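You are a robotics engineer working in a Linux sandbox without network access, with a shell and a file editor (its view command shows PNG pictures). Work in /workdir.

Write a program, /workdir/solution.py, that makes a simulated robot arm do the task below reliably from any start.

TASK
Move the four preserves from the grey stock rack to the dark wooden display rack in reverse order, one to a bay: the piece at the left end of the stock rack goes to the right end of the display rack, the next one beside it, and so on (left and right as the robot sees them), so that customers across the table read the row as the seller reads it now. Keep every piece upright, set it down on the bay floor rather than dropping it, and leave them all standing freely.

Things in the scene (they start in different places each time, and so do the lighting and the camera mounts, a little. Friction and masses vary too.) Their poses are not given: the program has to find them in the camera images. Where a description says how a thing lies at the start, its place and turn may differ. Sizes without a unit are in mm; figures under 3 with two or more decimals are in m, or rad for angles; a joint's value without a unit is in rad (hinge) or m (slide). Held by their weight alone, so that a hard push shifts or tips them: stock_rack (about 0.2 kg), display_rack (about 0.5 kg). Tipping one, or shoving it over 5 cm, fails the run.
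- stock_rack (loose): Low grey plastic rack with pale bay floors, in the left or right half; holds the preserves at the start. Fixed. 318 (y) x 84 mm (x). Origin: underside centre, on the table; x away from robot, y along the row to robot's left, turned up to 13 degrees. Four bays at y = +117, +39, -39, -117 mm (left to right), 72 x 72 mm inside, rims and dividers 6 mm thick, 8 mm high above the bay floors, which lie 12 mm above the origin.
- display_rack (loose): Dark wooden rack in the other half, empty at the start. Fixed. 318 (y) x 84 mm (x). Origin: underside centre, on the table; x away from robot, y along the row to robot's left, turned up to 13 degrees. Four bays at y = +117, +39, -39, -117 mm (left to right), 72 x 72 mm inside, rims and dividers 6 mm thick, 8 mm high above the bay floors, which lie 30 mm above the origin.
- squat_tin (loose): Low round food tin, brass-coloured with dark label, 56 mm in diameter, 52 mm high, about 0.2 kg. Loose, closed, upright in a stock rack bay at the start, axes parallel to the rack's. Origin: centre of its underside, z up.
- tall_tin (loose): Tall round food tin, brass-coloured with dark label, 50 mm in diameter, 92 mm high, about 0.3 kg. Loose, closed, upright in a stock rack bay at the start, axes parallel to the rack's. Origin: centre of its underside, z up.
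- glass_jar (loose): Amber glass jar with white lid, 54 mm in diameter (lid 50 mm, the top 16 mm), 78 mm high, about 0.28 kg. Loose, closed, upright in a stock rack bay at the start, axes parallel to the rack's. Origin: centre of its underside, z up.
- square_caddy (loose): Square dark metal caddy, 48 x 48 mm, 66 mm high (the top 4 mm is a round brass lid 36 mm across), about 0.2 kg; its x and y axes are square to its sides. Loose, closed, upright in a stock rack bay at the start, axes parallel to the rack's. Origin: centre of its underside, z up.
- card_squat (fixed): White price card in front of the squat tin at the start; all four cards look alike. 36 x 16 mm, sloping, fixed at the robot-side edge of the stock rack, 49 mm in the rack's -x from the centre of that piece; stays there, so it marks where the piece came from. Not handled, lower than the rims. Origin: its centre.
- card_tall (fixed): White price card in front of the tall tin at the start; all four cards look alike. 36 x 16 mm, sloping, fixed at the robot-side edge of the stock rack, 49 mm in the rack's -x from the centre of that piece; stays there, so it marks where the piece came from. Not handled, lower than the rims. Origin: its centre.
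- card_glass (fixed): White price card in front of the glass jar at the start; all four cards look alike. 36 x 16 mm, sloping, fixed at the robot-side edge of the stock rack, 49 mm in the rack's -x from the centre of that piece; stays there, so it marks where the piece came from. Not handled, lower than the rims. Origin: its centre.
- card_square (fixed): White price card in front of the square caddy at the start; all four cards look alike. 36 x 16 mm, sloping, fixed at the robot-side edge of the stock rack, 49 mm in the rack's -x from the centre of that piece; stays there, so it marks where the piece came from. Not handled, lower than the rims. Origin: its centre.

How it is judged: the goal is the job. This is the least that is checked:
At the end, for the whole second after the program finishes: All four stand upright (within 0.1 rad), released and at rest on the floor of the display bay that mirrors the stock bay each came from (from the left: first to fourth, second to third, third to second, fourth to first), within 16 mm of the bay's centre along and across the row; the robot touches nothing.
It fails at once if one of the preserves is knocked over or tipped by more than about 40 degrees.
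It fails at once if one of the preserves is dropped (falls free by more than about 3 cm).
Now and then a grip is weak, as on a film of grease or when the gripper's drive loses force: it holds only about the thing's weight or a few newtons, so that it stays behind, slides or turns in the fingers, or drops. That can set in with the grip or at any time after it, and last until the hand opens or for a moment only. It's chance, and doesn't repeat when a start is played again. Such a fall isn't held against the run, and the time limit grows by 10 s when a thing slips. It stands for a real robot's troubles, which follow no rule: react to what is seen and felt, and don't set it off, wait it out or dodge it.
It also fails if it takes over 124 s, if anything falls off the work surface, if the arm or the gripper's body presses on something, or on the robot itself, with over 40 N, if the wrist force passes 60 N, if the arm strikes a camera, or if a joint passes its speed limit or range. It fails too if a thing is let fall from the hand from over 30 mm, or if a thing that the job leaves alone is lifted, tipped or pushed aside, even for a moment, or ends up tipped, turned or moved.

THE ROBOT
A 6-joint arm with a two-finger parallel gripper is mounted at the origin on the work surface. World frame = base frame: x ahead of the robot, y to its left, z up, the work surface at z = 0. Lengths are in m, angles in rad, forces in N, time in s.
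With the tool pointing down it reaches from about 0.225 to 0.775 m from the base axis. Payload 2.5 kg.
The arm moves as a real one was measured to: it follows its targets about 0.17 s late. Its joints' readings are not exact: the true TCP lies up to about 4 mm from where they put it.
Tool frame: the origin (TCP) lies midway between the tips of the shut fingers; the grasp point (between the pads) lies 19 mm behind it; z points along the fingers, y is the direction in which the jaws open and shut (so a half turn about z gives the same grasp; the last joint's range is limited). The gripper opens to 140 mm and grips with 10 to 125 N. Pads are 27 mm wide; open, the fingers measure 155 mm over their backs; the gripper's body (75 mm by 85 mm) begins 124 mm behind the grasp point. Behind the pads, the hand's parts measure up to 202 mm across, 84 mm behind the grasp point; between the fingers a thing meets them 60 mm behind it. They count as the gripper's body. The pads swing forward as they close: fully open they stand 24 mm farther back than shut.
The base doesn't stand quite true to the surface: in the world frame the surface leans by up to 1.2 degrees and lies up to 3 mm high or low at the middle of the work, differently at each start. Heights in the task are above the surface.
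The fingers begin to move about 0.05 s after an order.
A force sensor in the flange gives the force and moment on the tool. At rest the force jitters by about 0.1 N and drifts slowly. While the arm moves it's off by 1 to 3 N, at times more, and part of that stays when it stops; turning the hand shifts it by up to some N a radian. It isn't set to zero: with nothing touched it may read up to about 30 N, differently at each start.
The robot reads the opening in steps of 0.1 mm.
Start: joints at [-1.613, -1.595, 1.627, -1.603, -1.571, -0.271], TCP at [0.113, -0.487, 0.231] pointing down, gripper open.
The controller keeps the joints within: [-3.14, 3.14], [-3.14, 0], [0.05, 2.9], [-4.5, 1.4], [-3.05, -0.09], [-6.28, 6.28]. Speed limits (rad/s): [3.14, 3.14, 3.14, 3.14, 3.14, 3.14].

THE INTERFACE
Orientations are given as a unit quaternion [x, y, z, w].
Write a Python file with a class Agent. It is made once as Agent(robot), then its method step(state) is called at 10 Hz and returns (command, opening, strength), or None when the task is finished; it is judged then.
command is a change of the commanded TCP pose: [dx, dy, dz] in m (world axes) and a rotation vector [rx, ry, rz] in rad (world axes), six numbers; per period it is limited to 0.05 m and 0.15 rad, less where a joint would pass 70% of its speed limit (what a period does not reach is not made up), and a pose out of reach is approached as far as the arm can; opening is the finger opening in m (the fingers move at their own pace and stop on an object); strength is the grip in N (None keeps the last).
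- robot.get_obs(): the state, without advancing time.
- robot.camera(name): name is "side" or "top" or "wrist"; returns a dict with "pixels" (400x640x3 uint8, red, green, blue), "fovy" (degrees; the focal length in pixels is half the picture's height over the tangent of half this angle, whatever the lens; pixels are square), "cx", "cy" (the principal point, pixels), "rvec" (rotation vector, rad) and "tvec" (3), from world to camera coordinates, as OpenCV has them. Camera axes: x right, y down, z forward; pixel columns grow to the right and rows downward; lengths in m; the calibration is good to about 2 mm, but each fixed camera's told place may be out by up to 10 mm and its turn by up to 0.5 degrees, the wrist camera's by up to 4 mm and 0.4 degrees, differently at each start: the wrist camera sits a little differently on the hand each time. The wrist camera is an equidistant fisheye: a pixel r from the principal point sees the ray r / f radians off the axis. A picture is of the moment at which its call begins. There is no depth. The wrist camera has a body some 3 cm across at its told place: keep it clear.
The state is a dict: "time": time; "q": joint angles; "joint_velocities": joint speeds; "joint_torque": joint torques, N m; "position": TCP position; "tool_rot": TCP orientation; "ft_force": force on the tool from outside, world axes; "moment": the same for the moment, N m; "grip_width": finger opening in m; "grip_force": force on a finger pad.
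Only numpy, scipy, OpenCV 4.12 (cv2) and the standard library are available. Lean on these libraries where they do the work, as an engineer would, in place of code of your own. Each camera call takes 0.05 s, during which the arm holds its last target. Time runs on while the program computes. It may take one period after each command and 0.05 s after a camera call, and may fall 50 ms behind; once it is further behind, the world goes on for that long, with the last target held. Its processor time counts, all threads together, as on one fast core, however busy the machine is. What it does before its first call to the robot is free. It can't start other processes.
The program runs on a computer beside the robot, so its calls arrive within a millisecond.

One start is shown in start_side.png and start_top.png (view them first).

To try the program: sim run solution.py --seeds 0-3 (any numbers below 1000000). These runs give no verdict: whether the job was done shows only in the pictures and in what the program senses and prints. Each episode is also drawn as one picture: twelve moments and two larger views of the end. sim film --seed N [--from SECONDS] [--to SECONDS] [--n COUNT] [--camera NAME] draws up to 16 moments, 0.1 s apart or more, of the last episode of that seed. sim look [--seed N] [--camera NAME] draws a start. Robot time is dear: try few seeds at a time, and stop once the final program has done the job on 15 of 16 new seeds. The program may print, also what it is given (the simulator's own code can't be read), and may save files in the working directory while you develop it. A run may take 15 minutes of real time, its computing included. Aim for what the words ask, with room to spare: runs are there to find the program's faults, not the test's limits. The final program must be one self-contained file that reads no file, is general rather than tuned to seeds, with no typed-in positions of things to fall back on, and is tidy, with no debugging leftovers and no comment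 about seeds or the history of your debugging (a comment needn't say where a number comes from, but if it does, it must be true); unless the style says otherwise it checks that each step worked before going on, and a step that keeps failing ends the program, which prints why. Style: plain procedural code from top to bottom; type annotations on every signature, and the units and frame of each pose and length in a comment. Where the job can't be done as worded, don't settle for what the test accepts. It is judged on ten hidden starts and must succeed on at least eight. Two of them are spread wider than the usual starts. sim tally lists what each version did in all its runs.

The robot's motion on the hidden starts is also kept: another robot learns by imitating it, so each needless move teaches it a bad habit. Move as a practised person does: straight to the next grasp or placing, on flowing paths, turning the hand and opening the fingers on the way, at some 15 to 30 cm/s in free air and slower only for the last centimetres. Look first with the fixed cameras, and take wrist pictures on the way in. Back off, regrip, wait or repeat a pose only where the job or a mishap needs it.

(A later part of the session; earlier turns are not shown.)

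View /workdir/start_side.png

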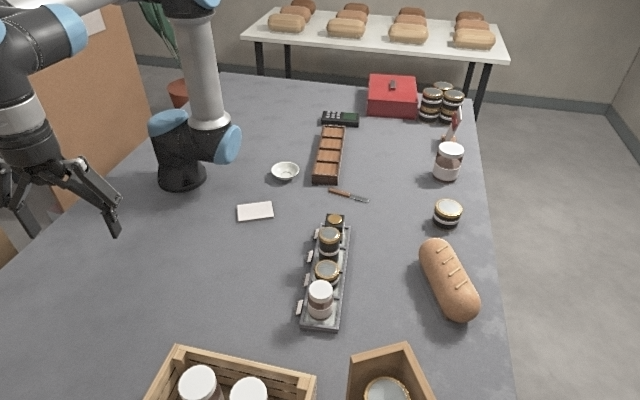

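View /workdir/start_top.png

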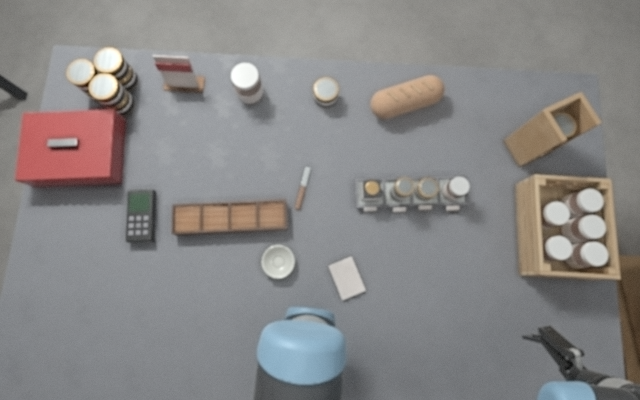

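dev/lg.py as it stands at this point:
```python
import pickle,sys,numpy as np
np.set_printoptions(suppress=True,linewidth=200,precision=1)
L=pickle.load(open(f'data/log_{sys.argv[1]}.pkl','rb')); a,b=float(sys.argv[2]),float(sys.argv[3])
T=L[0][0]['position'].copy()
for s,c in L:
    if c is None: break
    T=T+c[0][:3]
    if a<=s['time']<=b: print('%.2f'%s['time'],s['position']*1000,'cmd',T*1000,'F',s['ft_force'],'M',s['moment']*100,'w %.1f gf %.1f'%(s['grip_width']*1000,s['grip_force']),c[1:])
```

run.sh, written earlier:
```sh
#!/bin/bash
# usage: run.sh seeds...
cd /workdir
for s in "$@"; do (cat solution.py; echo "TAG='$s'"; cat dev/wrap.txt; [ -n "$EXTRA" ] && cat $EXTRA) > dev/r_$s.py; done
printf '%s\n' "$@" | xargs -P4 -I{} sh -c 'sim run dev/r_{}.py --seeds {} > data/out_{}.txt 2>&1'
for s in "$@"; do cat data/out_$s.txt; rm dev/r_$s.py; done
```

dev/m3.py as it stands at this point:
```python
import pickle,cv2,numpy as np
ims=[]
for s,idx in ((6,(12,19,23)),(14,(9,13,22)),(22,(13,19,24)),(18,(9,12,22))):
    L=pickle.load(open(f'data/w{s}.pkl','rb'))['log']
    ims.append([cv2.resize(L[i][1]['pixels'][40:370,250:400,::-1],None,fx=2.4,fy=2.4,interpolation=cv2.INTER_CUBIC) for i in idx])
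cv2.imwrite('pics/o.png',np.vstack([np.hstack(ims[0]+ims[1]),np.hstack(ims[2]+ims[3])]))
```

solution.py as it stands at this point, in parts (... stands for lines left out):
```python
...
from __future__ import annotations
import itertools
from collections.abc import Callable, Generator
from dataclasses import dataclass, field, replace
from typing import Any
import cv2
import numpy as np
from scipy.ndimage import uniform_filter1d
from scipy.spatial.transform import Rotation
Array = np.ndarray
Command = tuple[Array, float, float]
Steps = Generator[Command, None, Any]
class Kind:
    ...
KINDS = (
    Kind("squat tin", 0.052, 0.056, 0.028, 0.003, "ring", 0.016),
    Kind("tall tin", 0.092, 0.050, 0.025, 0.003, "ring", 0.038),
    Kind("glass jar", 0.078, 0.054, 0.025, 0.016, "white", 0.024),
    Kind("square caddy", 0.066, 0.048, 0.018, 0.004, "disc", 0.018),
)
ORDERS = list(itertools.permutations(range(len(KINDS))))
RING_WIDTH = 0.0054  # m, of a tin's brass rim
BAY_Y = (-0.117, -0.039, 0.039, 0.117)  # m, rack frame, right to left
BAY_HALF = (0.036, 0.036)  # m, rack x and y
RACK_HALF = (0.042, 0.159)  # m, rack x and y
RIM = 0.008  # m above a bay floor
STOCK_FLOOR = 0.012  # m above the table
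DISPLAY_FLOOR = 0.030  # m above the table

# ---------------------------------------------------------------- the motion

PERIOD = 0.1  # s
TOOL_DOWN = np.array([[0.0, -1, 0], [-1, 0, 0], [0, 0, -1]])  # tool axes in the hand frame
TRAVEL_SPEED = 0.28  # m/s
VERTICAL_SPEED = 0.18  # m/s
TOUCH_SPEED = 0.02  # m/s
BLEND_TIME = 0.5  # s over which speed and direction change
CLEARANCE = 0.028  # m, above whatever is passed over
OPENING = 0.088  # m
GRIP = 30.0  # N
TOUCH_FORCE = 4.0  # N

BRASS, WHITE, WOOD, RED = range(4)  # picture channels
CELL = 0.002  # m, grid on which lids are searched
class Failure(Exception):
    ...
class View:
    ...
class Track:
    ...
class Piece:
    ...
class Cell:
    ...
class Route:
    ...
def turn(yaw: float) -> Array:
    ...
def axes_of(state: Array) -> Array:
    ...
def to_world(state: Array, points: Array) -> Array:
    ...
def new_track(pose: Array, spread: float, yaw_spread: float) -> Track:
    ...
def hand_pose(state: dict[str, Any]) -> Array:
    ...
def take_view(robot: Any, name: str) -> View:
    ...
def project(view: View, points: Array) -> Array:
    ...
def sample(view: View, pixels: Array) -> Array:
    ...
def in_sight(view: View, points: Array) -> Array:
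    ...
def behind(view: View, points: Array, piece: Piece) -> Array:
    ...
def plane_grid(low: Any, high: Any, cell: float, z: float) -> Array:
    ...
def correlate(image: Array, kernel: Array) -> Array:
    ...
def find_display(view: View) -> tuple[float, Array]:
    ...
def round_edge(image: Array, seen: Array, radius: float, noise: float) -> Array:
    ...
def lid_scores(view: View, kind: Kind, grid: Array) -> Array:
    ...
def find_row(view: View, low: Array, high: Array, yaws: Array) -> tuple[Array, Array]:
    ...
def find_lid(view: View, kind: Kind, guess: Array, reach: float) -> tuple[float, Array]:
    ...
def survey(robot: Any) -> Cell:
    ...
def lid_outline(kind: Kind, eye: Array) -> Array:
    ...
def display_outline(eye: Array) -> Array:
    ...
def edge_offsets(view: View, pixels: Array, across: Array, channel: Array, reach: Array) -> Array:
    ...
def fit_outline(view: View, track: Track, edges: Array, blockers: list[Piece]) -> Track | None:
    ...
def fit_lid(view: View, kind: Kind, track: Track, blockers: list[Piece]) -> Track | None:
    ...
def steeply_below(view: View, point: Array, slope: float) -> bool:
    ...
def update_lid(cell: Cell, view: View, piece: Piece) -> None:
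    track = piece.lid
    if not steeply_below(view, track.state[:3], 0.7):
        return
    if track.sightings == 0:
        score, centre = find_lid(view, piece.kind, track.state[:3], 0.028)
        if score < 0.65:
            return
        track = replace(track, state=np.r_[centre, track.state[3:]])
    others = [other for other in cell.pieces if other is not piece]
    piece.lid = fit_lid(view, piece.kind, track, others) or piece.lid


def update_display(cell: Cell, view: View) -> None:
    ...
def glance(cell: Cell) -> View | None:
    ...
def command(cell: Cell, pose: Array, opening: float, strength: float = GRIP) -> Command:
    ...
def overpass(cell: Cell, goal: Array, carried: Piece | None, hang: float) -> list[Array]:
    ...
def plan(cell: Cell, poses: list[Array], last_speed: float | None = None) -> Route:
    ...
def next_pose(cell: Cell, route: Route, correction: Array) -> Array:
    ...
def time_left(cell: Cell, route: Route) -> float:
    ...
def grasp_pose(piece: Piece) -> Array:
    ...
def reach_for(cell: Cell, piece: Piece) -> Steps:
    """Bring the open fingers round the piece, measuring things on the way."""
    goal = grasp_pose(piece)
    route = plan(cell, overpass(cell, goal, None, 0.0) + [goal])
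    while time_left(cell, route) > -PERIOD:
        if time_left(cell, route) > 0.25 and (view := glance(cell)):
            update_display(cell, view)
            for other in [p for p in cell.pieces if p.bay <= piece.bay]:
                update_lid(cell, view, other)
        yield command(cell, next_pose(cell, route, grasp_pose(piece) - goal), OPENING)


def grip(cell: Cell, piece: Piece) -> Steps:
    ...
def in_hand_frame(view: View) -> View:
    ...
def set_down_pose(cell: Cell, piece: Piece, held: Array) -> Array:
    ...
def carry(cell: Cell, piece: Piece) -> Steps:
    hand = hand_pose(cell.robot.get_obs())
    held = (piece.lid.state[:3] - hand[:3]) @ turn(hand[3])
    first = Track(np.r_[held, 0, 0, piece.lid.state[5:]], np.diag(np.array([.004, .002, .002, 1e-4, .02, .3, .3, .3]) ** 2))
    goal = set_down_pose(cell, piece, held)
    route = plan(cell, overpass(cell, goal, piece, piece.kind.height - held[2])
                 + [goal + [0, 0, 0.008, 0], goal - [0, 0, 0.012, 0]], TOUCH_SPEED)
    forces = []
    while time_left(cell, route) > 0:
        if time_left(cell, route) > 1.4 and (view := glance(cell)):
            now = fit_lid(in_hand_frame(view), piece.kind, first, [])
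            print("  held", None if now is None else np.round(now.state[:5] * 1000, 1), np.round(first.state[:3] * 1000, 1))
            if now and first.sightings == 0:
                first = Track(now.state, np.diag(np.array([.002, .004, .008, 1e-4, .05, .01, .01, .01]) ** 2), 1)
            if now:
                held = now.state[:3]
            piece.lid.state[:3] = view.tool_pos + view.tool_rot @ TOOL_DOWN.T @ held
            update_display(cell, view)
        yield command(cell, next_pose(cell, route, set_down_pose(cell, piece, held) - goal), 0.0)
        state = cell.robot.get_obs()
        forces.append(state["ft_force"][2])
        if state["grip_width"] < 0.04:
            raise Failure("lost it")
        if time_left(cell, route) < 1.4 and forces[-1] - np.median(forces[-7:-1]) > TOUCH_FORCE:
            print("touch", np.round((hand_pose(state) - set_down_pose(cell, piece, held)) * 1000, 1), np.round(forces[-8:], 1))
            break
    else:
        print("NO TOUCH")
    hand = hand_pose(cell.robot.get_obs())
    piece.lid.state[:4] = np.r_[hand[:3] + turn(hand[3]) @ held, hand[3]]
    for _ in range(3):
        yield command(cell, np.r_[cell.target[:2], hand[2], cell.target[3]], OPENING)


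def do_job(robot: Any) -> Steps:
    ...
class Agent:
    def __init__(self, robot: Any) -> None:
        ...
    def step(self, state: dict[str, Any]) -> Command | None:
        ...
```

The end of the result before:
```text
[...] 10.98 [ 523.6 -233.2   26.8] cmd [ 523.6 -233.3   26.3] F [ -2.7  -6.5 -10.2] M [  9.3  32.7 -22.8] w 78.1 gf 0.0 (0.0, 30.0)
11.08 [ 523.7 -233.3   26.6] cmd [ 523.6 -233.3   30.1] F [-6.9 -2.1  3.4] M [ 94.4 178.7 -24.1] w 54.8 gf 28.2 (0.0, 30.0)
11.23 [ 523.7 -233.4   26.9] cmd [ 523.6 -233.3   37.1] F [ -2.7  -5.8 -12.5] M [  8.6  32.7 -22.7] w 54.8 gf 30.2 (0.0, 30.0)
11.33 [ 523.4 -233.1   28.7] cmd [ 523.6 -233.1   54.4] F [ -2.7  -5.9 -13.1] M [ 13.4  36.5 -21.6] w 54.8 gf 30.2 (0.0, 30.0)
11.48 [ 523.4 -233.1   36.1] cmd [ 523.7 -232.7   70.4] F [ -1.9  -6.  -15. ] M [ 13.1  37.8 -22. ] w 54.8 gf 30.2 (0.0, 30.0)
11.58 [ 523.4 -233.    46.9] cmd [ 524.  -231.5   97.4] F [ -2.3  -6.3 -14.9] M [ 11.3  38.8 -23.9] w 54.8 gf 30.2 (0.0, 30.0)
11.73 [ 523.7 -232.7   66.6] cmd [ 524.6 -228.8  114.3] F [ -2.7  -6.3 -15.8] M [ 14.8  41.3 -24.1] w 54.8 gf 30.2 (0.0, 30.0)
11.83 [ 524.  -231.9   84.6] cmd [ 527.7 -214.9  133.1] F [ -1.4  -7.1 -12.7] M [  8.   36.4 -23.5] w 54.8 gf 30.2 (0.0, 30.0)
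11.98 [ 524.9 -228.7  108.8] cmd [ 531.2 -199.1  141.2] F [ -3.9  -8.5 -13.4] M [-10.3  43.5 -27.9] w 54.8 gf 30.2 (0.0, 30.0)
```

```bash
cd /workdir; python3 - <<'E'
s=open('dev/wrap.txt').read()
s=s.replace("_pk.dump(dict(log=s.log,shots=s.rec.shots),open('/workdir/data/run_%s.pkl'%TAG,'wb'))","""_os.makedirs('/workdir/data/run_%s'%TAG,exist_ok=True)
            for f in _os.listdir('/workdir/data/run_%s'%TAG): _os.remove('/workdir/data/run_%s/%s'%(TAG,f))
            for i in range(0,len(s.rec.shots),40): _pk.dump(s.rec.shots[i:i+40],open('/workdir/data/run_%s/%03d.pkl'%(TAG,i),'wb'))""")
open('dev/wrap.txt','w').write(s)
import pickle,os
os.makedirs('data/run_22',exist_ok=True); pickle.dump(pickle.load(open('data/run_22.pkl','rb'))['shots'],open('data/run_22/000.pkl','wb'))
E
rm data/run_*.pkl; cat > dev/sh.py <<'E'
import pickle,glob,sys,cv2,numpy as np
def load(t): return sum([pickle.load(open(f,'rb')) for f in sorted(glob.glob(f'/workdir/data/run_{t}/*.pkl'))],[])
if __name__=='__main__':
    S=[s for s in load(sys.argv[1]) if s[0]=='wrist' and float(sys.argv[2])<=s[1]['time']<=float(sys.argv[3])][:24]
    ims=[]
    for n,o,c in S:
        im=c['pixels'][:,165:485,::-1].copy(); cv2.putText(im,'%.2f'%o['time'],(5,20),0,.6,(0,0,255),2); ims.append(im)
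    while len(ims)%6: ims.append(ims[0]*0)
    cv2.imwrite('pics/o.png',np.vstack([np.hstack(ims[i:i+6]) for i in range(0,len(ims),6)]))
E
python3 dev/sh.py 22 1.3 6.5; df -h /workdir | tail -1
```

View /workdir/pics/o.png

```text
/dev/vda        252G  2.4G   79G   3% /
```

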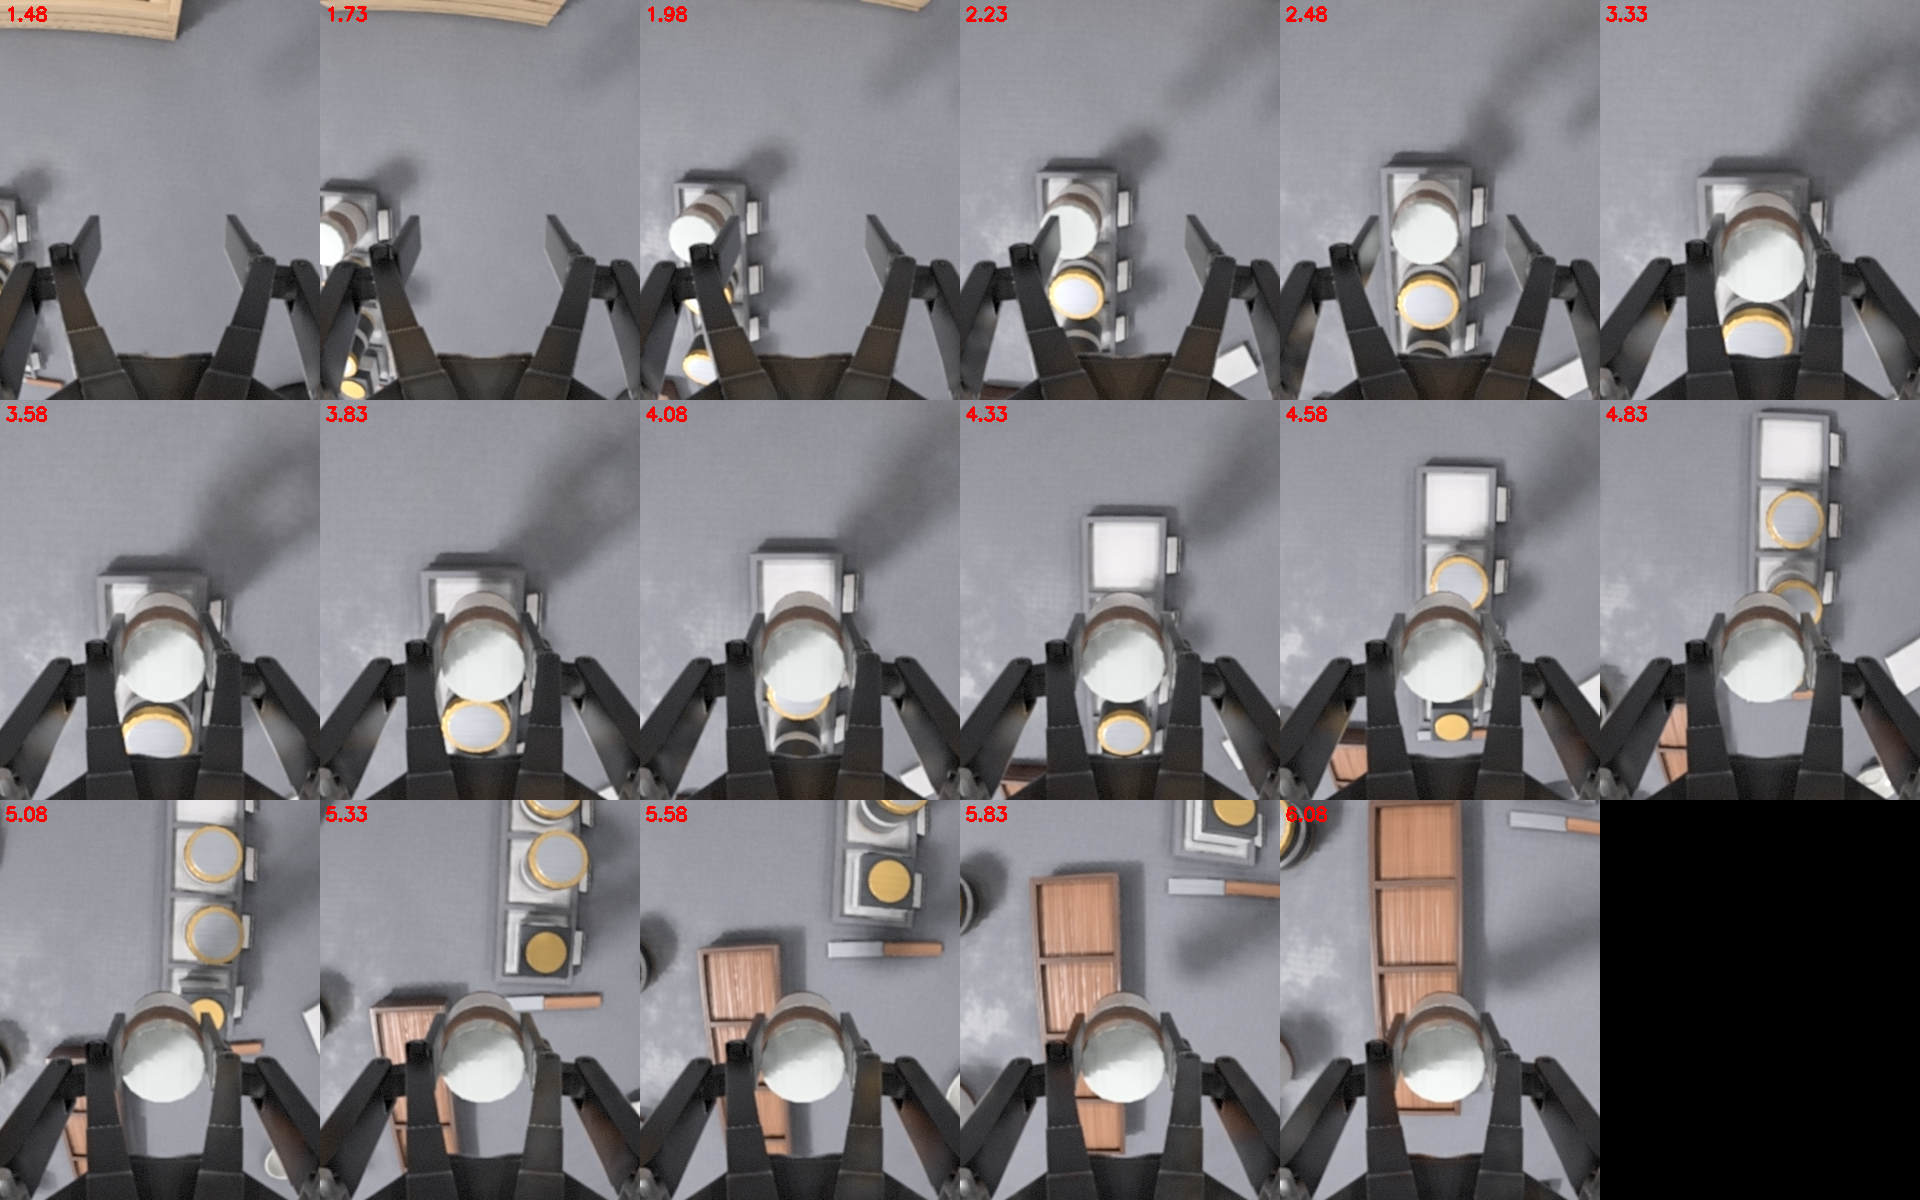

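```bash
cd /workdir; python3 - <<'E'
s=open('solution.py').read()
s=s.replace('''    piece.lid = fit_lid(view, piece.kind, track, others) or piece.lid
''','''    fitted = fit_lid(view, piece.kind, track, others)
    if fitted is None:
        return
    if not any(other.lid.sightings for other in cell.pieces):  # the top camera's error is common to all
        for other in others:
            other.lid.state[:2] += fitted.state[:2] - piece.lid.state[:2]
    piece.lid = fitted
''')
s=s.replace('''    route = plan(cell, overpass(cell, goal, None, 0.0) + [goal])
''','''    route = plan(cell, overpass(cell, goal, None, 0.0 if piece.lid.sightings else 0.075) + [goal])
''')
s=s.replace("if score < 0.65:","if score < 0.55:")
s=s.replace("np.array([.004, .002, .002, 1e-4, .02, .3, .3, .3])","np.array([.004, .0015, .001, 1e-4, .005, .3, .3, .3])")
s=s.replace('''            print("  held", None if now is None else np.round(now.state[:5] * 1000, 1), np.round(first.state[:3] * 1000, 1))
            if now and first.sightings == 0:
                first = Track(now.state, np.diag(np.array([.002, .004, .008, 1e-4, .05, .01, .01, .01]) ** 2), 1)
''','''            seen.append(None if now is None else np.round(now.state[[1, 2, 4]] * 1000).astype(int).tolist())
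            if now:
                first = Track(now.state, now.cov + np.diag(np.array([0, .0002, .004, 0, .003, 0, 0, 0]) ** 2), 1)
''')
s=s.replace("    forces = []\n","    forces, seen = [], []\n")
s=s.replace('''            raise Failure("lost it")''','''            print(seen)
            for _ in range(10): yield command(cell, cell.target, 0.0)
            raise Failure("lost it")''')
s=s.replace('''np.round(forces[-8:], 1))''','''np.round(forces[-4:], 1), seen)''').replace('print("NO TOUCH")','print("NO TOUCH", seen)')
s=s.replace('''            update_display(cell, view)
        yield command(cell, next_pose(cell, route, set_down''','''            update_display(cell, view)
            for other in cell.pieces:
                if other.bay < piece.bay:
                    update_lid(cell, view, other)
        yield command(cell, next_pose(cell, route, set_down''')
s=s.replace("TOUCH_SPEED = 0.02 ","TOUCH_SPEED = 0.015 ").replace("[goal + [0, 0, 0.008, 0], goal - [0, 0, 0.012, 0]]","[goal + [0, 0, 0.006, 0], goal - [0, 0, 0.009, 0]]").replace("> 1.4 and (view","> 1.1 and (view")
open('solution.py','w').write(s)
E
time dev/run.sh 0 1 2 3 4 5 7 8
```

```text
seed 0: ran (33.64 s, 0.19 s of it while the program computed)
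  peaks (forces smoothed over 0.04 s; joint_speed as a share of its limit): {'wrist_N': 20.37, 'joint_speed': 0.36}
  printed:
    4.5417 square caddy [ 495.1  198.1   87.6 -244.3   -2.5  201.8    0.     0. ] 5
    width 0.04719
    touch [ 0.1 -0.  -0.3 -0.2] [-11.4 -11.5 -10.4  -5.8] [[0, 47, 0], [0, 47, -1], [0, 47, -1], [0, 47, -2], [0, 47, -2], [0, 47, -3], [0, 48, -3]]
    display [  539.6  -155.3    36.3   102.5     1.7 -1123.3  -978.5  -424.2] 10
    9.9417 tall tin [ 514.   270.5  112.1 -244.3    4.5  240.5  -53.4    0. ] 4
    width 0.04906
    touch [ 0.4 -0.2 -3.   0. ] [-11.5 -12.  -11.4   7.9] [[0, 53, 0], [0, 53, 0], [0, 53, 1], [0, 53, 1], [0, 53, 2], [0, 52, 2], [0, 52, 2], [0, 53, 4], [0, 52, 5], [0, 53, 6], [0, 53, 7]]
    display [  540.2  -155.5    35.1   102.9     4.7  -630.4 -1024.4  -392.3] 21
    17.9417 glass jar [ 527.   351.7   98.  -244.3    1.1 -277.8    0.     0. ] 5
    width 0.05269
    touch [-0.2  0.1 -3.   0. ] [-11.7 -11.4 -11.7  -2.9] [[0, 53, 0], [0, 53, 0], [0, 53, 0], [0, 53, 0], [0, 53, 0], [0, 52, 0], [0, 53, 0], [0, 53, 0], [0, 52, 0], [0, 52, 0], [0, 52, 0], [0, 52, 1], [0, 52, 0], [0, 52, 1]]
    display [  540.5  -155.7    33.9   102.3    10.9  -386.4 -1043.8  -352. ] 37
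    26.2417 squat tin [ 550.3  427.    73.2 -244.3    7.3  234.6  210.7    0. ] 6
    width 0.05478
    touch [ 0.3 -0.2 -1.3  0. ] [-11.1 -10.8 -11.    4.6] [[0, 36, 0], [0, 36, 0], [0, 36, 1], [0, 35, 1], [0, 35, 1], [0, 35, 1], [0, 35, 2], [0, 35, 2], [0, 35, 3], [0, 35, 5], [0, 35, 6], [0, 35, 7], [0, 35, 8], [0, 35, 8], [0, 35, 10], [0, 35, 12]]
    display [ 541.  -155.6   33.7  102.5   13.7 -312.2 -908.7 -314.4] 49
seed 0 drawn, picture: /workdir/pics/film_36_0.png
1 run
seed 1: stopped at 21.34 s: the force at the wrist passed 60 N (21.34 s, 0.13 s of it while the program computed)
  peaks (forces smoothed over 0.04 s; joint_speed as a share of its limit): {'wrist_N': 60.88, 'joint_speed': 0.25}
  printed:
    3.5333 glass jar [ 525.1 -229.4   89.9  209.4   -0.  -453.6    0.     0. ] 4
    width 0.0528
    touch [ 0.9 -5.5 21.  -0.3] [-4.7 -4.1 -4.9 18.7] [[0, 53, 0], [0, 53, 0], [0, 53, 0], [0, 53, 0], [0, 53, 0], [0, 53, 0], [0, 53, 0], [0, 52, 0], [0, 52, 0], [0, 52, 1], [0, 52, 1], [0, 52, 1], [0, 52, 1], [0, 52, 1]]
    display [ 623.5  312.2    7.8  -35.6    1.5 -940.8    0.   -60.7] 2
    11.3333 square caddy [ 510.5 -155.3   79.3  209.4   -6.1  121.4    0.     0. ] 12
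    width 0.0473
    touch [ -1.8 -10.   22.3   5.3] [-3.9 -2.8 -3.3 20.8] [[0, 48, 0], [0, 48, -1], [0, 48, -1], [0, 48, -2], [0, 48, -2], [0, 48, -3], [0, 48, -4], [0, 48, -5], [0, 48, -6], [0, 48, -7], [0, 48, -8], [0, 48, -10]]
    display [  623.5   311.     13.4   -37.1    -3.8 -2088.      0.    -54.8] 10
    18.0333 squat tin [ 497.4  -77.4   64.3  209.4    9.  -282.9  -22.6    0. ] 16
    width 0.05478
    touch [ 1.9  0.3 12.3  0.2] [-5.  -4.8 -5.3 66.5] [[0, 36, 0], [0, 35, 1], [0, 35, 1], [0, 35, 2], [0, 35, 2], [0, 35, 2], [0, 35, 2], [0, 35, 3], [0, 35, 3], [0, 35, 4], [0, 36, 6], [0, 35, 7]]
seed 1 drawn, picture: /workdir/pics/film_33_1.png
1 run
seed 2: stopped at 14.78 s: the force at the wrist passed 60 N (14.78 s, 0.14 s of it while the program computed)
  peaks (forces smoothed over 0.04 s; joint_speed as a share of its limit): {'wrist_N': 60.84, 'joint_speed': 0.35}
  printed:
    4.2917 tall tin [ 472.7  119.9  106.4 -209.4   11.1  473.9  -93.8    0. ] 5
    width 0.04917
    NO TOUCH [[0, 53, 0], [0, 52, 1], [0, 52, 2], [1, 51, 2], [1, 51, 4], [1, 51, 6], [1, 51, 8], [1, 51, 10], [1, 51, 12], [1, 51, 14]]
    display [ 778. -264.   30.    0.    0.    0.    0.    0.] 0
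    11.5417 square caddy [ 487.   193.3   81.3 -209.4   -0.9  605.1    0.     0. ] 6
    width 0.0473
    touch [-1.3  3.3 52.3 -1.4] [-10.6  -7.9  -8.5  50.7] [[0, 48, 0], [0, 47, -1], [0, 47, -1], [0, 47, -1], [0, 47, -1], [0, 48, -2], [0, 48, -2], [0, 48, -3], [0, 48, -3], [0, 48, -4], [0, 48, -4], [-1, 48, -5]]
seed 2 drawn, picture: /workdir/pics/film_35_2.png
1 run
seed 3: ran (28.9 s, 0.15 s of it while the program computed)
  peaks (forces smoothed over 0.04 s; joint_speed as a share of its limit): {'wrist_N': 20.02, 'joint_speed': 0.3}
  printed:
    3.55 glass jar [ 512.8 -214.3   85.1   69.8    0.6 -756.2    0.     0. ] 4
    width 0.0528
    touch [-0.1 -0.1 -2.2  0. ] [-2.8 -1.7 -1.9  7.7] [[-1, 54, 0], [-2, 54, 0], [-2, 55, 0], [-2, 55, 0], [-2, 55, 0], [-2, 55, 0], [-2, 55, 0], [-2, 55, 0], [-2, 55, 1], [-2, 55, 1], [-2, 55, 1], [-2, 55, 1], [-2, 55, 1], [-2, 55, 2]]
    display [ 473.8  282.9   30.8 -150.1   10.1 -116.4    0.   -24.4] 3
    11.7 tall tin [ 506.  -136.   102.5   69.8   11.5 -131.7 -242.9    0. ] 11
    width 0.04917
    touch [ 0.2  0.  -1.4  0. ] [-2.5 -2.5 -1.6 13.9] [[0, 53, 1], [0, 53, 1], [0, 53, 2], [0, 53, 3], [0, 53, 3], [0, 53, 3], [0, 53, 4], [0, 53, 5], [0, 53, 6], [0, 53, 7], [0, 53, 9]]
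    display [ 474.1  282.9   30.8 -150.9   11.4  -68.9 -400.4   27.5] 13
    18.5 square caddy [502.7 -57.7  77.9  69.8  -5.3 332.7   0.    0. ] 17
    width 0.04741
    touch [ 0.2 -0.  -0.2  0.1] [-2.3 -1.8 -1.5 16. ] [[0, 47, 0], [0, 47, -1], [0, 47, -1], [0, 47, -2], [0, 47, -3], [0, 47, -3], [0, 47, -4], [0, 47, -5], [0, 47, -6]]
    display [ 474.5  282.8   31.  -151.1   11.6  -84.  -333.5   29.8] 21
    23.95 squat tin [ 496.    17.4   62.9   69.8   11.4 -421.7  -46.6    0. ] 25
    width 0.05489
    touch [-0.1 -0.1 -0.8  0.1] [-2.1 -1.5 -2.1 10. ] [[0, 36, 0], [0, 36, 1], [0, 36, 1], [0, 36, 2], [0, 36, 3], [0, 36, 4]]
    display [ 474.8  282.8   31.2 -151.2   10.8  -69.8 -357.    65.6] 27
seed 3 drawn, picture: /workdir/pics/film_34_3.png
1 run
seed 4: ran (29.92 s, 0.12 s of it while the program computed)
  peaks (forces smoothed over 0.04 s; joint_speed as a share of its limit): {'wrist_N': 20.68, 'joint_speed': 0.31}
  printed:
    4.025 squat tin [ 556.3   -4.7   63.6 -174.5    2.7  -94.2  111.2    0. ] 4
    width 0.05489
    touch [ 0.   0.  -1.8 -0. ] [-4.3 -4.3 -4.4 10. ] [[-1, 36, 0], [0, 35, 1], [0, 35, 1], [0, 35, 2], [0, 34, 2], [0, 34, 2]]
    display [  571.3  -245.2    31.2  -140.9    -7.5  -304.8 -1216.8   235.5] 16
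    8.625 tall tin [ 569.8   67.5  104.  -174.5    6.  -160.5  -27.5    0. ] 5
    width 0.04917
    touch [-0.  0. -0.  0.] [-4.9 -4.3 -4.3 12.7] [[0, 53, 0], [0, 53, 0], [0, 53, 0], [0, 53, 0], [0, 53, 0], [0, 53, 0], [0, 53, 0], [0, 53, 0], [0, 53, 0]]
    display [  571.7  -244.9    30.5  -139.1    -8.2  -165.7 -1246.1   -37.3] 27
    15.475 glass jar [ 583.5  151.6   87.3 -174.5   -0.7 -413.8    0.     0. ] 5
    width 0.05291
    touch [ 0.1 -0.  -2.   0. ] [-4.6 -5.  -4.6  9.1] [None, [0, 53, 0], [0, 53, 0], [0, 53, 0], [0, 52, 0], None, None, None, None, None, None, [0, 53, 0], [0, 53, 0]]
    display [  571.9  -244.7    29.9  -138.7    -6.4   -66.3 -1261.2  -269.7] 43
    23.075 square caddy [ 595.3  226.6   80.  -174.5   -4.9 -112.3    0.     0. ] 6
    width 0.0473
    touch [ 0.1 -0.1  2.9  0. ] [-4.2 -4.1 -4.3 13.3] [[0, 47, 0], [0, 47, -1], [0, 47, -1], [0, 47, -2], [0, 47, -2], [0, 47, -3], [0, 47, -4], [0, 47, -5], [0, 47, -6], [0, 47, -7], [0, 47, -9], [0, 47, -10], [0, 47, -12], [0, 47, -14]]
    display [  572.1  -244.3    29.9  -138.5    -7.4  -107.4 -1337.9  -307.4] 57
seed 4 drawn, picture: /workdir/pics/film_37_4.png
1 run
seed 5: ran (22.27 s, 0.12 s of it while the program computed)
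  peaks (forces smoothed over 0.04 s; joint_speed as a share of its limit): {'wrist_N': 18.7, 'joint_speed': 0.28}
  printed:
    3.5167 squat tin [ 567.4 -212.5   59.8 -139.6    1.1  -75.1  127.     0. ] 3
    width 0.05478
    touch [ 0.5  0.1  0.4 -0.1] [-3.6 -3.6 -1.  13. ] [[0, 35, 0], [0, 35, 1], [0, 35, 2], [0, 35, 3], [0, 34, 4], [0, 31, 5], [0, 27, 6], [0, 27, 7], [0, 27, 7], [0, 26, 8], [0, 26, 9], [0, 26, 10], [0, 26, 11], [0, 26, 12], [0, 26, 11]]
    display [ 548.3  335.    33.1 -203.1   12.1   87.9    0.  -162. ] 4
    11.6167 tall tin [ 575.7 -137.1   99.3 -139.6   13.  -112.4 -209.3    0. ] 10
    width 0.04917
    touch [ 0.2  0.1 -0.2  0.1] [-4.  -4.9 -4.4 14.7] [[0, 54, 1], [0, 54, 1], [0, 54, 2], [0, 53, 3], [0, 53, 4], [0, 53, 4], [0, 53, 5], [0, 53, 5], [0, 53, 7], [0, 53, 8], [0, 53, 9], [0, 53, 10]]
    display [ 548.7  334.7   33.  -203.2   14.9   45.   367.1 -325.3] 13
    18.7667 square caddy [ 586.2  -57.5   75.8 -139.6   -3.   437.2    0.     0. ] 17
    width 0.0473
    [[1, 48, 0], [1, 46, -1], None]
    Stopped: lost it
seed 5 drawn, picture: /workdir/pics/film_38_5.png
1 run
seed 7: ran (31.87 s, 0.12 s of it while the program computed)
  peaks (forces smoothed over 0.04 s; joint_speed as a share of its limit): {'wrist_N': 16.72, 'joint_speed': 0.27}
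  printed:
    3.625 glass jar [ 576.7 -262.6   83.9 -104.7    0.3 -399.5    0.     0. ] 3
    width 0.05291
    touch [-0.1 -0.  -2.8  0. ] [-1.5 -1.4 -2.1  4. ] [[-1, 54, 0], [-1, 55, 0], [-2, 51, 0], [-2, 51, 0], [-2, 52, 0], [-2, 52, 0], [-2, 51, 0], [-2, 51, 0], [-2, 51, 1], [-2, 51, 1], [-2, 51, 1], [-2, 51, 1], [-2, 51, 1], [-2, 51, 1], None]
    display [ 618.5  339.8   40.2  143.     4.4  -51.  -227.3    5.6] 4
    12.375 squat tin [ 590.4 -188.    63.6 -104.7   15.6    8.7   -0.5    0. ] 11
    width 0.05478
    touch [ 0.2  0.1 -0.2  0. ] [-2.4 -1.5 -1.6 12. ] [[-1, 36, 1], [-1, 36, 1], [-1, 36, 2], [-1, 36, 3], [-1, 36, 3], [-1, 36, 3], [-1, 36, 4], [-1, 36, 4], [-1, 36, 5], [-1, 36, 6], [-1, 36, 7], [-1, 36, 8], [-1, 36, 9]]
    display [ 618.7  339.6   39.6  143.6    9.5   54.9 -160.1 -137.9] 14
    19.825 square caddy [ 596.3 -111.5   80.4 -104.7   -3.6  468.7    0.     0. ] 14
    width 0.0473
    touch [ 0.2  0.1  0.3 -0. ] [-2.1 -1.3 -1.3 14.2] [[0, 48, 0], [0, 47, -1], [0, 47, -1], [0, 48, -2], [0, 47, -3], [0, 48, -3], [0, 48, -4], [0, 47, -5], [0, 47, -7], [0, 47, -8], [0, 48, -9], [-1, 48, -10]]
    display [ 618.8  339.3   39.7  143.9   10.8   54.3 -201.5 -107.3] 23
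    26.425 tall tin [ 605.1  -36.5  106.5 -104.7   13.7 -307.  -315.5    0. ] 20
    width 0.04917
    touch [-0.2 -0.  -0.7 -0. ] [-3.6 -2.9 -1.9  6.6] [[0, 54, 1], [-1, 54, 1], [-1, 54, 1], [-1, 54, 2], [-1, 54, 2], [-1, 55, 3], [-1, 55, 3], [-1, 55, 4]]
    display [ 618.7  339.9   40.1  144.1   10.1  -20.5 -429.    -7.9] 30
seed 7 drawn, picture: /workdir/pics/film_39_7.png
1 run
seed 8: ran (35.23 s, 0.13 s of it while the program computed)
  peaks (forces smoothed over 0.04 s; joint_speed as a share of its limit): {'wrist_N': 23.19, 'joint_speed': 0.33}
  printed:
    4.5333 square caddy [ 464.7  212.1   83.5  104.7   -1.6 -123.6    0.     0. ] 5
    width 0.0473
    touch [ 0.2  0.1  2.7 -0.4] [ 3.2  3.5  2.8 24.6] [[-1, 47, 0], [0, 47, -1], [0, 47, -1], [0, 47, -2], [0, 47, -2], [0, 47, -3], [0, 47, -3], [0, 47, -4], [0, 47, -5]]
    display [  603.6  -204.5    32.4   -60.1    -4.3 -1062.7  -997.8  -747.5] 8
    10.5333 glass jar [ 457.5  292.8   91.9  104.7   -0.5 -630.9    0.     0. ] 5
    width 0.05269
    touch [ 0. -0. -2.  0.] [ 2.5  2.8  2.3 14.1] [[0, 53, 0], [0, 52, 0], [0, 52, 0], [0, 51, -1], [0, 51, -1], [0, 52, -1], [0, 51, -1], [0, 51, -1], [0, 51, -1], [0, 51, -2], [0, 52, -2], [0, 52, -3]]
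    display [  604.2  -203.9    31.9   -58.1    -3.9  -612.1 -1051.   -744.1] 17
    19.0333 tall tin [ 444.1  370.3  107.8  104.7    3.3 -276.7   85.6    0. ] 4
    width 0.04906
    touch [ 0.2 -0.1  0.3  0.1] [ 2.3  2.8  2.8 20.7] [[-1, 54, 1], [0, 53, 1], [0, 52, 1], [0, 52, 2], [0, 51, 2], [0, 51, 3], [0, 51, 3], [0, 51, 4], [0, 51, 5], [0, 51, 5], [0, 51, 6], [0, 51, 7], [0, 51, 8], [0, 51, 8], [0, 51, 9]]
    display [  605.   -203.9    30.7   -58.1    -4.   -248.4 -1213.5  -688.3] 31
    27.6333 squat tin [436.8 444.2  65.7 104.7   5.8  63.1 162.4   0. ] 7
    width 0.05478
    touch [-0.1  0.1 -0.1  0. ] [ 2.5  2.7  3.3 14.4] [[0, 36, 0], [0, 35, 1], [0, 35, 1], [0, 35, 2], [0, 34, 2], [0, 34, 3], [0, 34, 5], [0, 34, 6], [0, 34, 6], [0, 34, 7], [0, 34, 8], [0, 34, 9], [0, 34, 10], [0, 34, 11], [0, 34, 12], [0, 34, 13], [0, 34, 14]]
    display [ 605.3 -203.8   30.3  -57.7   -3.7 -225.  -977.6 -540.5] 42
seed 8 drawn, picture: /workdir/pics/film_40_8.png
1 run

real	3m23.557s
user	0m0.268s
sys	0m0.065s
```

```bash
cd /workdir; python3 dev/lg.py 5 18.6 21; python3 dev/lg.py 5 3.7 6; python3 dev/sh.py 5 18.5 23; sim film --seed 5 --from 19 --to 20.6 --n 12
```

View /workdir/pics/o.png

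View /workdir/pics/film_33_1.png

```text
18.67 [586.1 -57.4  30.8] cmd [586.2 -57.5  27.8] F [ 1.6 -7.  -1.7] M [-43.   -4.6 -26.6] w 88.0 gf 0.0 (0.088, 30.0)
18.77 [586.1 -57.4  28.7] cmd [586.2 -57.5  27.8] F [ 2.  -6.8 -0.6] M [-43.1 -11.  -29. ] w 88.0 gf 0.0 (0.0, 30.0)
18.87 [586.1 -57.5  28. ] cmd [586.2 -57.5  27.8] F [ 2.5 -7.1 -1.2] M [-44.  -11.8 -28.2] w 78.1 gf 0.0 (0.0, 30.0)
18.97 [586.2 -57.5  27.9] cmd [586.2 -57.5  27.8] F [ 7.4 -8.9  1. ] M [-118.5 -152.6  -27.6] w 53.1 gf 1.6 (0.0, 30.0)
19.07 [586.4 -57.5  28. ] cmd [586.2 -57.5  31.6] F [ 1.7 -6.7  2. ] M [-40.4   5.1 -27.8] w 47.3 gf 31.3 (0.0, 30.0)
19.22 [586.2 -57.5  28.2] cmd [586.2 -57.5  38.6] F [ 2.3 -6.7 -3.1] M [-42.8 -10.1 -26.9] w 47.3 gf 30.9 (0.0, 30.0)
19.32 [586.  -57.4  30.3] cmd [586.2 -57.4  55.9] F [ 2.3 -7.2 -2.7] M [-45.4  -8.7 -29.9] w 47.7 gf 10.4 (0.0, 30.0)
19.47 [586.  -57.4  37.7] cmd [586.1 -57.   71.9] F [ 2.6 -6.7 -3.7] M [-49.4 -15.3 -31. ] w 47.7 gf 8.4 (0.0, 30.0)
19.57 [586.  -57.3  48.6] cmd [585.9 -55.   98.3] F [ 2.2 -6.2 -2.2] M [-41.2   2.4 -28.4] w 47.7 gf 6.3 (0.0, 30.0)
19.72 [586.2 -57.   68.2] cmd [585.1 -48.3 112.6] F [ 2.5 -6.3 -4. ] M [-46.6 -15.8 -29. ] w 47.3 gf 9.6 (0.0, 30.0)
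19.82 [586.2 -55.5  85.8] cmd [585.1 -48.3 112.6] F [ 2.9 -7.1 -1.8] M [-53.7  -5.7 -30.4] w 16.2 gf 0.0 (0.0, 30.0)
19.92 [586.  -51.7 102. ] cmd [585.1 -48.3 112.6] F [ 3.1 -7.1 -0.4] M [-42.   -8.8 -31.1] w 0.0 gf 0.0 (0.0, 30.0)
20.02 [585.6 -49.5 109.3] cmd [585.1 -48.3 112.6] F [ 2.7 -7.6 -1.1] M [-45.2  -6.5 -32.8] w 0.0 gf 0.0 (0.0, 30.0)
20.12 [585.3 -48.6 111.6] cmd [585.1 -48.3 112.6] F [ 1.8 -6.5 -1.5] M [-41.8  -5.7 -27.8] w 0.0 gf 0.0 (0.0, 30.0)
20.22 [585.1 -48.4 112.3] cmd [585.1 -48.3 112.6] F [ 2.4 -6.4 -1.5] M [-42.6  -4.  -26.7] w 0.0 gf 0.0 (0.0, 30.0)
20.32 [585.1 -48.3 112.5] cmd [585.1 -48.3 112.6] F [ 2.3 -6.8 -1.5] M [-43.   -7.1 -28.1] w 0.0 gf 0.0 (0.0, 30.0)
20.42 [585.1 -48.3 112.5] cmd [585.1 -48.3 112.6] F [ 1.9 -7.2 -1.8] M [-43.7  -5.9 -26.4] w 0.0 gf 0.0 (0.0, 30.0)
20.52 [585.1 -48.3 112.5] cmd [585.1 -48.3 112.6] F [ 2.2 -6.1 -1.9] M [-43.8  -3.8 -27.6] w 0.0 gf 0.0 (0.0, 30.0)
20.62 [585.1 -48.3 112.6] cmd [585.1 -48.3 112.6] F [ 2.2 -6.9 -1.7] M [-43.1  -5.9 -28.8] w 0.0 gf 0.0 (0.0, 30.0)
20.72 [585.1 -48.3 112.6] cmd [585.1 -48.3 112.6] F [ 2.2 -6.6 -1.5] M [-44.3  -7.  -26.8] w 0.0 gf 0.0 (0.0, 30.0)
3.72 [ 567.5 -212.6   24.2] cmd [ 567.4 -212.5   27.6] F [-2.3 -4.2 12.4] M [ 43.2 151.4 -25.5] w 54.8 gf 28.1 (0.0, 30.0)
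3.87 [ 567.5 -212.6   24.5] cmd [ 567.4 -212.5   34.6] F [ 2.1 -7.4 -3.7] M [-48.3 -11.5 -27.9] w 54.7 gf 30.3 (0.0, 30.0)
3.97 [ 567.1 -212.3   26.2] cmd [ 567.4 -212.4   51.9] F [ 1.7 -6.8 -3.6] M [-43.2  -4.2 -27.5] w 54.7 gf 30.2 (0.0, 30.0)
4.12 [ 567.1 -212.3   33.6] cmd [ 567.4 -211.9   67.9] F [ 2.  -6.7 -5.2] M [-44.6  -6.2 -29.4] w 54.7 gf 30.2 (0.0, 30.0)
4.22 [ 567.1 -212.2   44.4] cmd [ 567.4 -210.2   94.9] F [ 2.9 -7.1 -4.3] M [-45.3  -8.2 -30.2] w 54.7 gf 30.2 (0.0, 30.0)
4.37 [ 567.3 -211.8   64.1] cmd [ 567.5 -207.7  112.2] F [ 3.2 -6.9 -5.2] M [-44.1  -6.4 -27.6] w 54.7 gf 30.2 (0.0, 30.0)
4.47 [ 567.4 -210.8   82.1] cmd [ 567.7 -194.3  132.1] F [ 1.4 -5.2 -3.7] M [-43.4  -3.1 -25. ] w 54.7 gf 30.2 (0.0, 30.0)
4.62 [ 567.7 -207.6  106.7] cmd [ 568.1 -178.8  140.8] F [ 2.8 -7.1 -4.6] M [-61.9  -7.2 -29. ] w 54.7 gf 30.2 (0.0, 30.0)
4.72 [ 567.8 -199.3  121.5] cmd [ 568.7 -145.9  147.3] F [ 2.2 -7.3 -3.3] M [-59.6  -6.  -30.4] w 54.7 gf 30.2 (0.0, 30.0)
4.87 [ 568.3 -181.3  137. ] cmd [ 569.3 -118.4  147.6] F [ 0.7 -8.9 -4. ] M [-83.5  -1.8 -29.1] w 54.7 gf 30.3 (0.0, 30.0)
4.97 [ 568.8 -159.9  142.9] cmd [570.2 -76.6 147.3] F [ 1.3 -6.4 -2.8] M [-51.1  -9.4 -27.9] w 55.2 gf 16.3 (0.0, 30.0)
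5.12 [ 569.7 -125.   146.6] cmd [570.8 -48.8 146.6] F [ 2.4 -8.4 -3. ] M [-80.7  -6.  -28.4] w 54.1 gf 38.4 (0.0, 30.0)
5.22 [570.5 -96.  146.9] cmd [571.7  -7.1 145.5] F [ 2.8 -7.6 -2.8] M [-41.6  -7.8 -28.6] w 54.1 gf 38.4 (0.0, 30.0)
5.37 [571.2 -56.4 146.6] cmd [572.3  20.6 144.4] F [ 2.  -8.9 -3.9] M [-77.9  -6.6 -31.1] w 54.1 gf 38.4 (0.0, 30.0)
5.47 [572.  -26.8 145.8] cmd [573.2  62.  141.8] F [ 2.3 -6.5 -4.7] M [-44.4  -7.4 -32. ] w 54.1 gf 38.4 (0.0, 30.0)
5.62 [572.7  12.9 144.4] cmd [573.9  89.5 139.8] F [ 2.3 -9.4 -4.3] M [-79.6  -2.8 -30.6] w 54.1 gf 38.4 (0.0, 30.0)
5.72 [573.5  42.3 142.7] cmd [574.7 130.6 135.5] F [ 2.1 -5.8 -2.7] M [-40.   -8.3 -30.1] w 54.1 gf 38.4 (0.0, 30.0)
5.87 [574.2  81.7 139.9] cmd [575.2 157.9 132. ] F [ 1.8 -9.3 -2.5] M [-71.9  -5.2 -25.9] w 54.1 gf 38.4 (0.0, 30.0)
5.97 [575.1 110.9 137.2] cmd [576.  198.8 126.4] F [ 1.3 -7.4 -3. ] M [-39.3 -11.2 -29.2] w 54.1 gf 38.4 (0.0, 30.0)
picture: /workdir/pics/part_0_5.png
```

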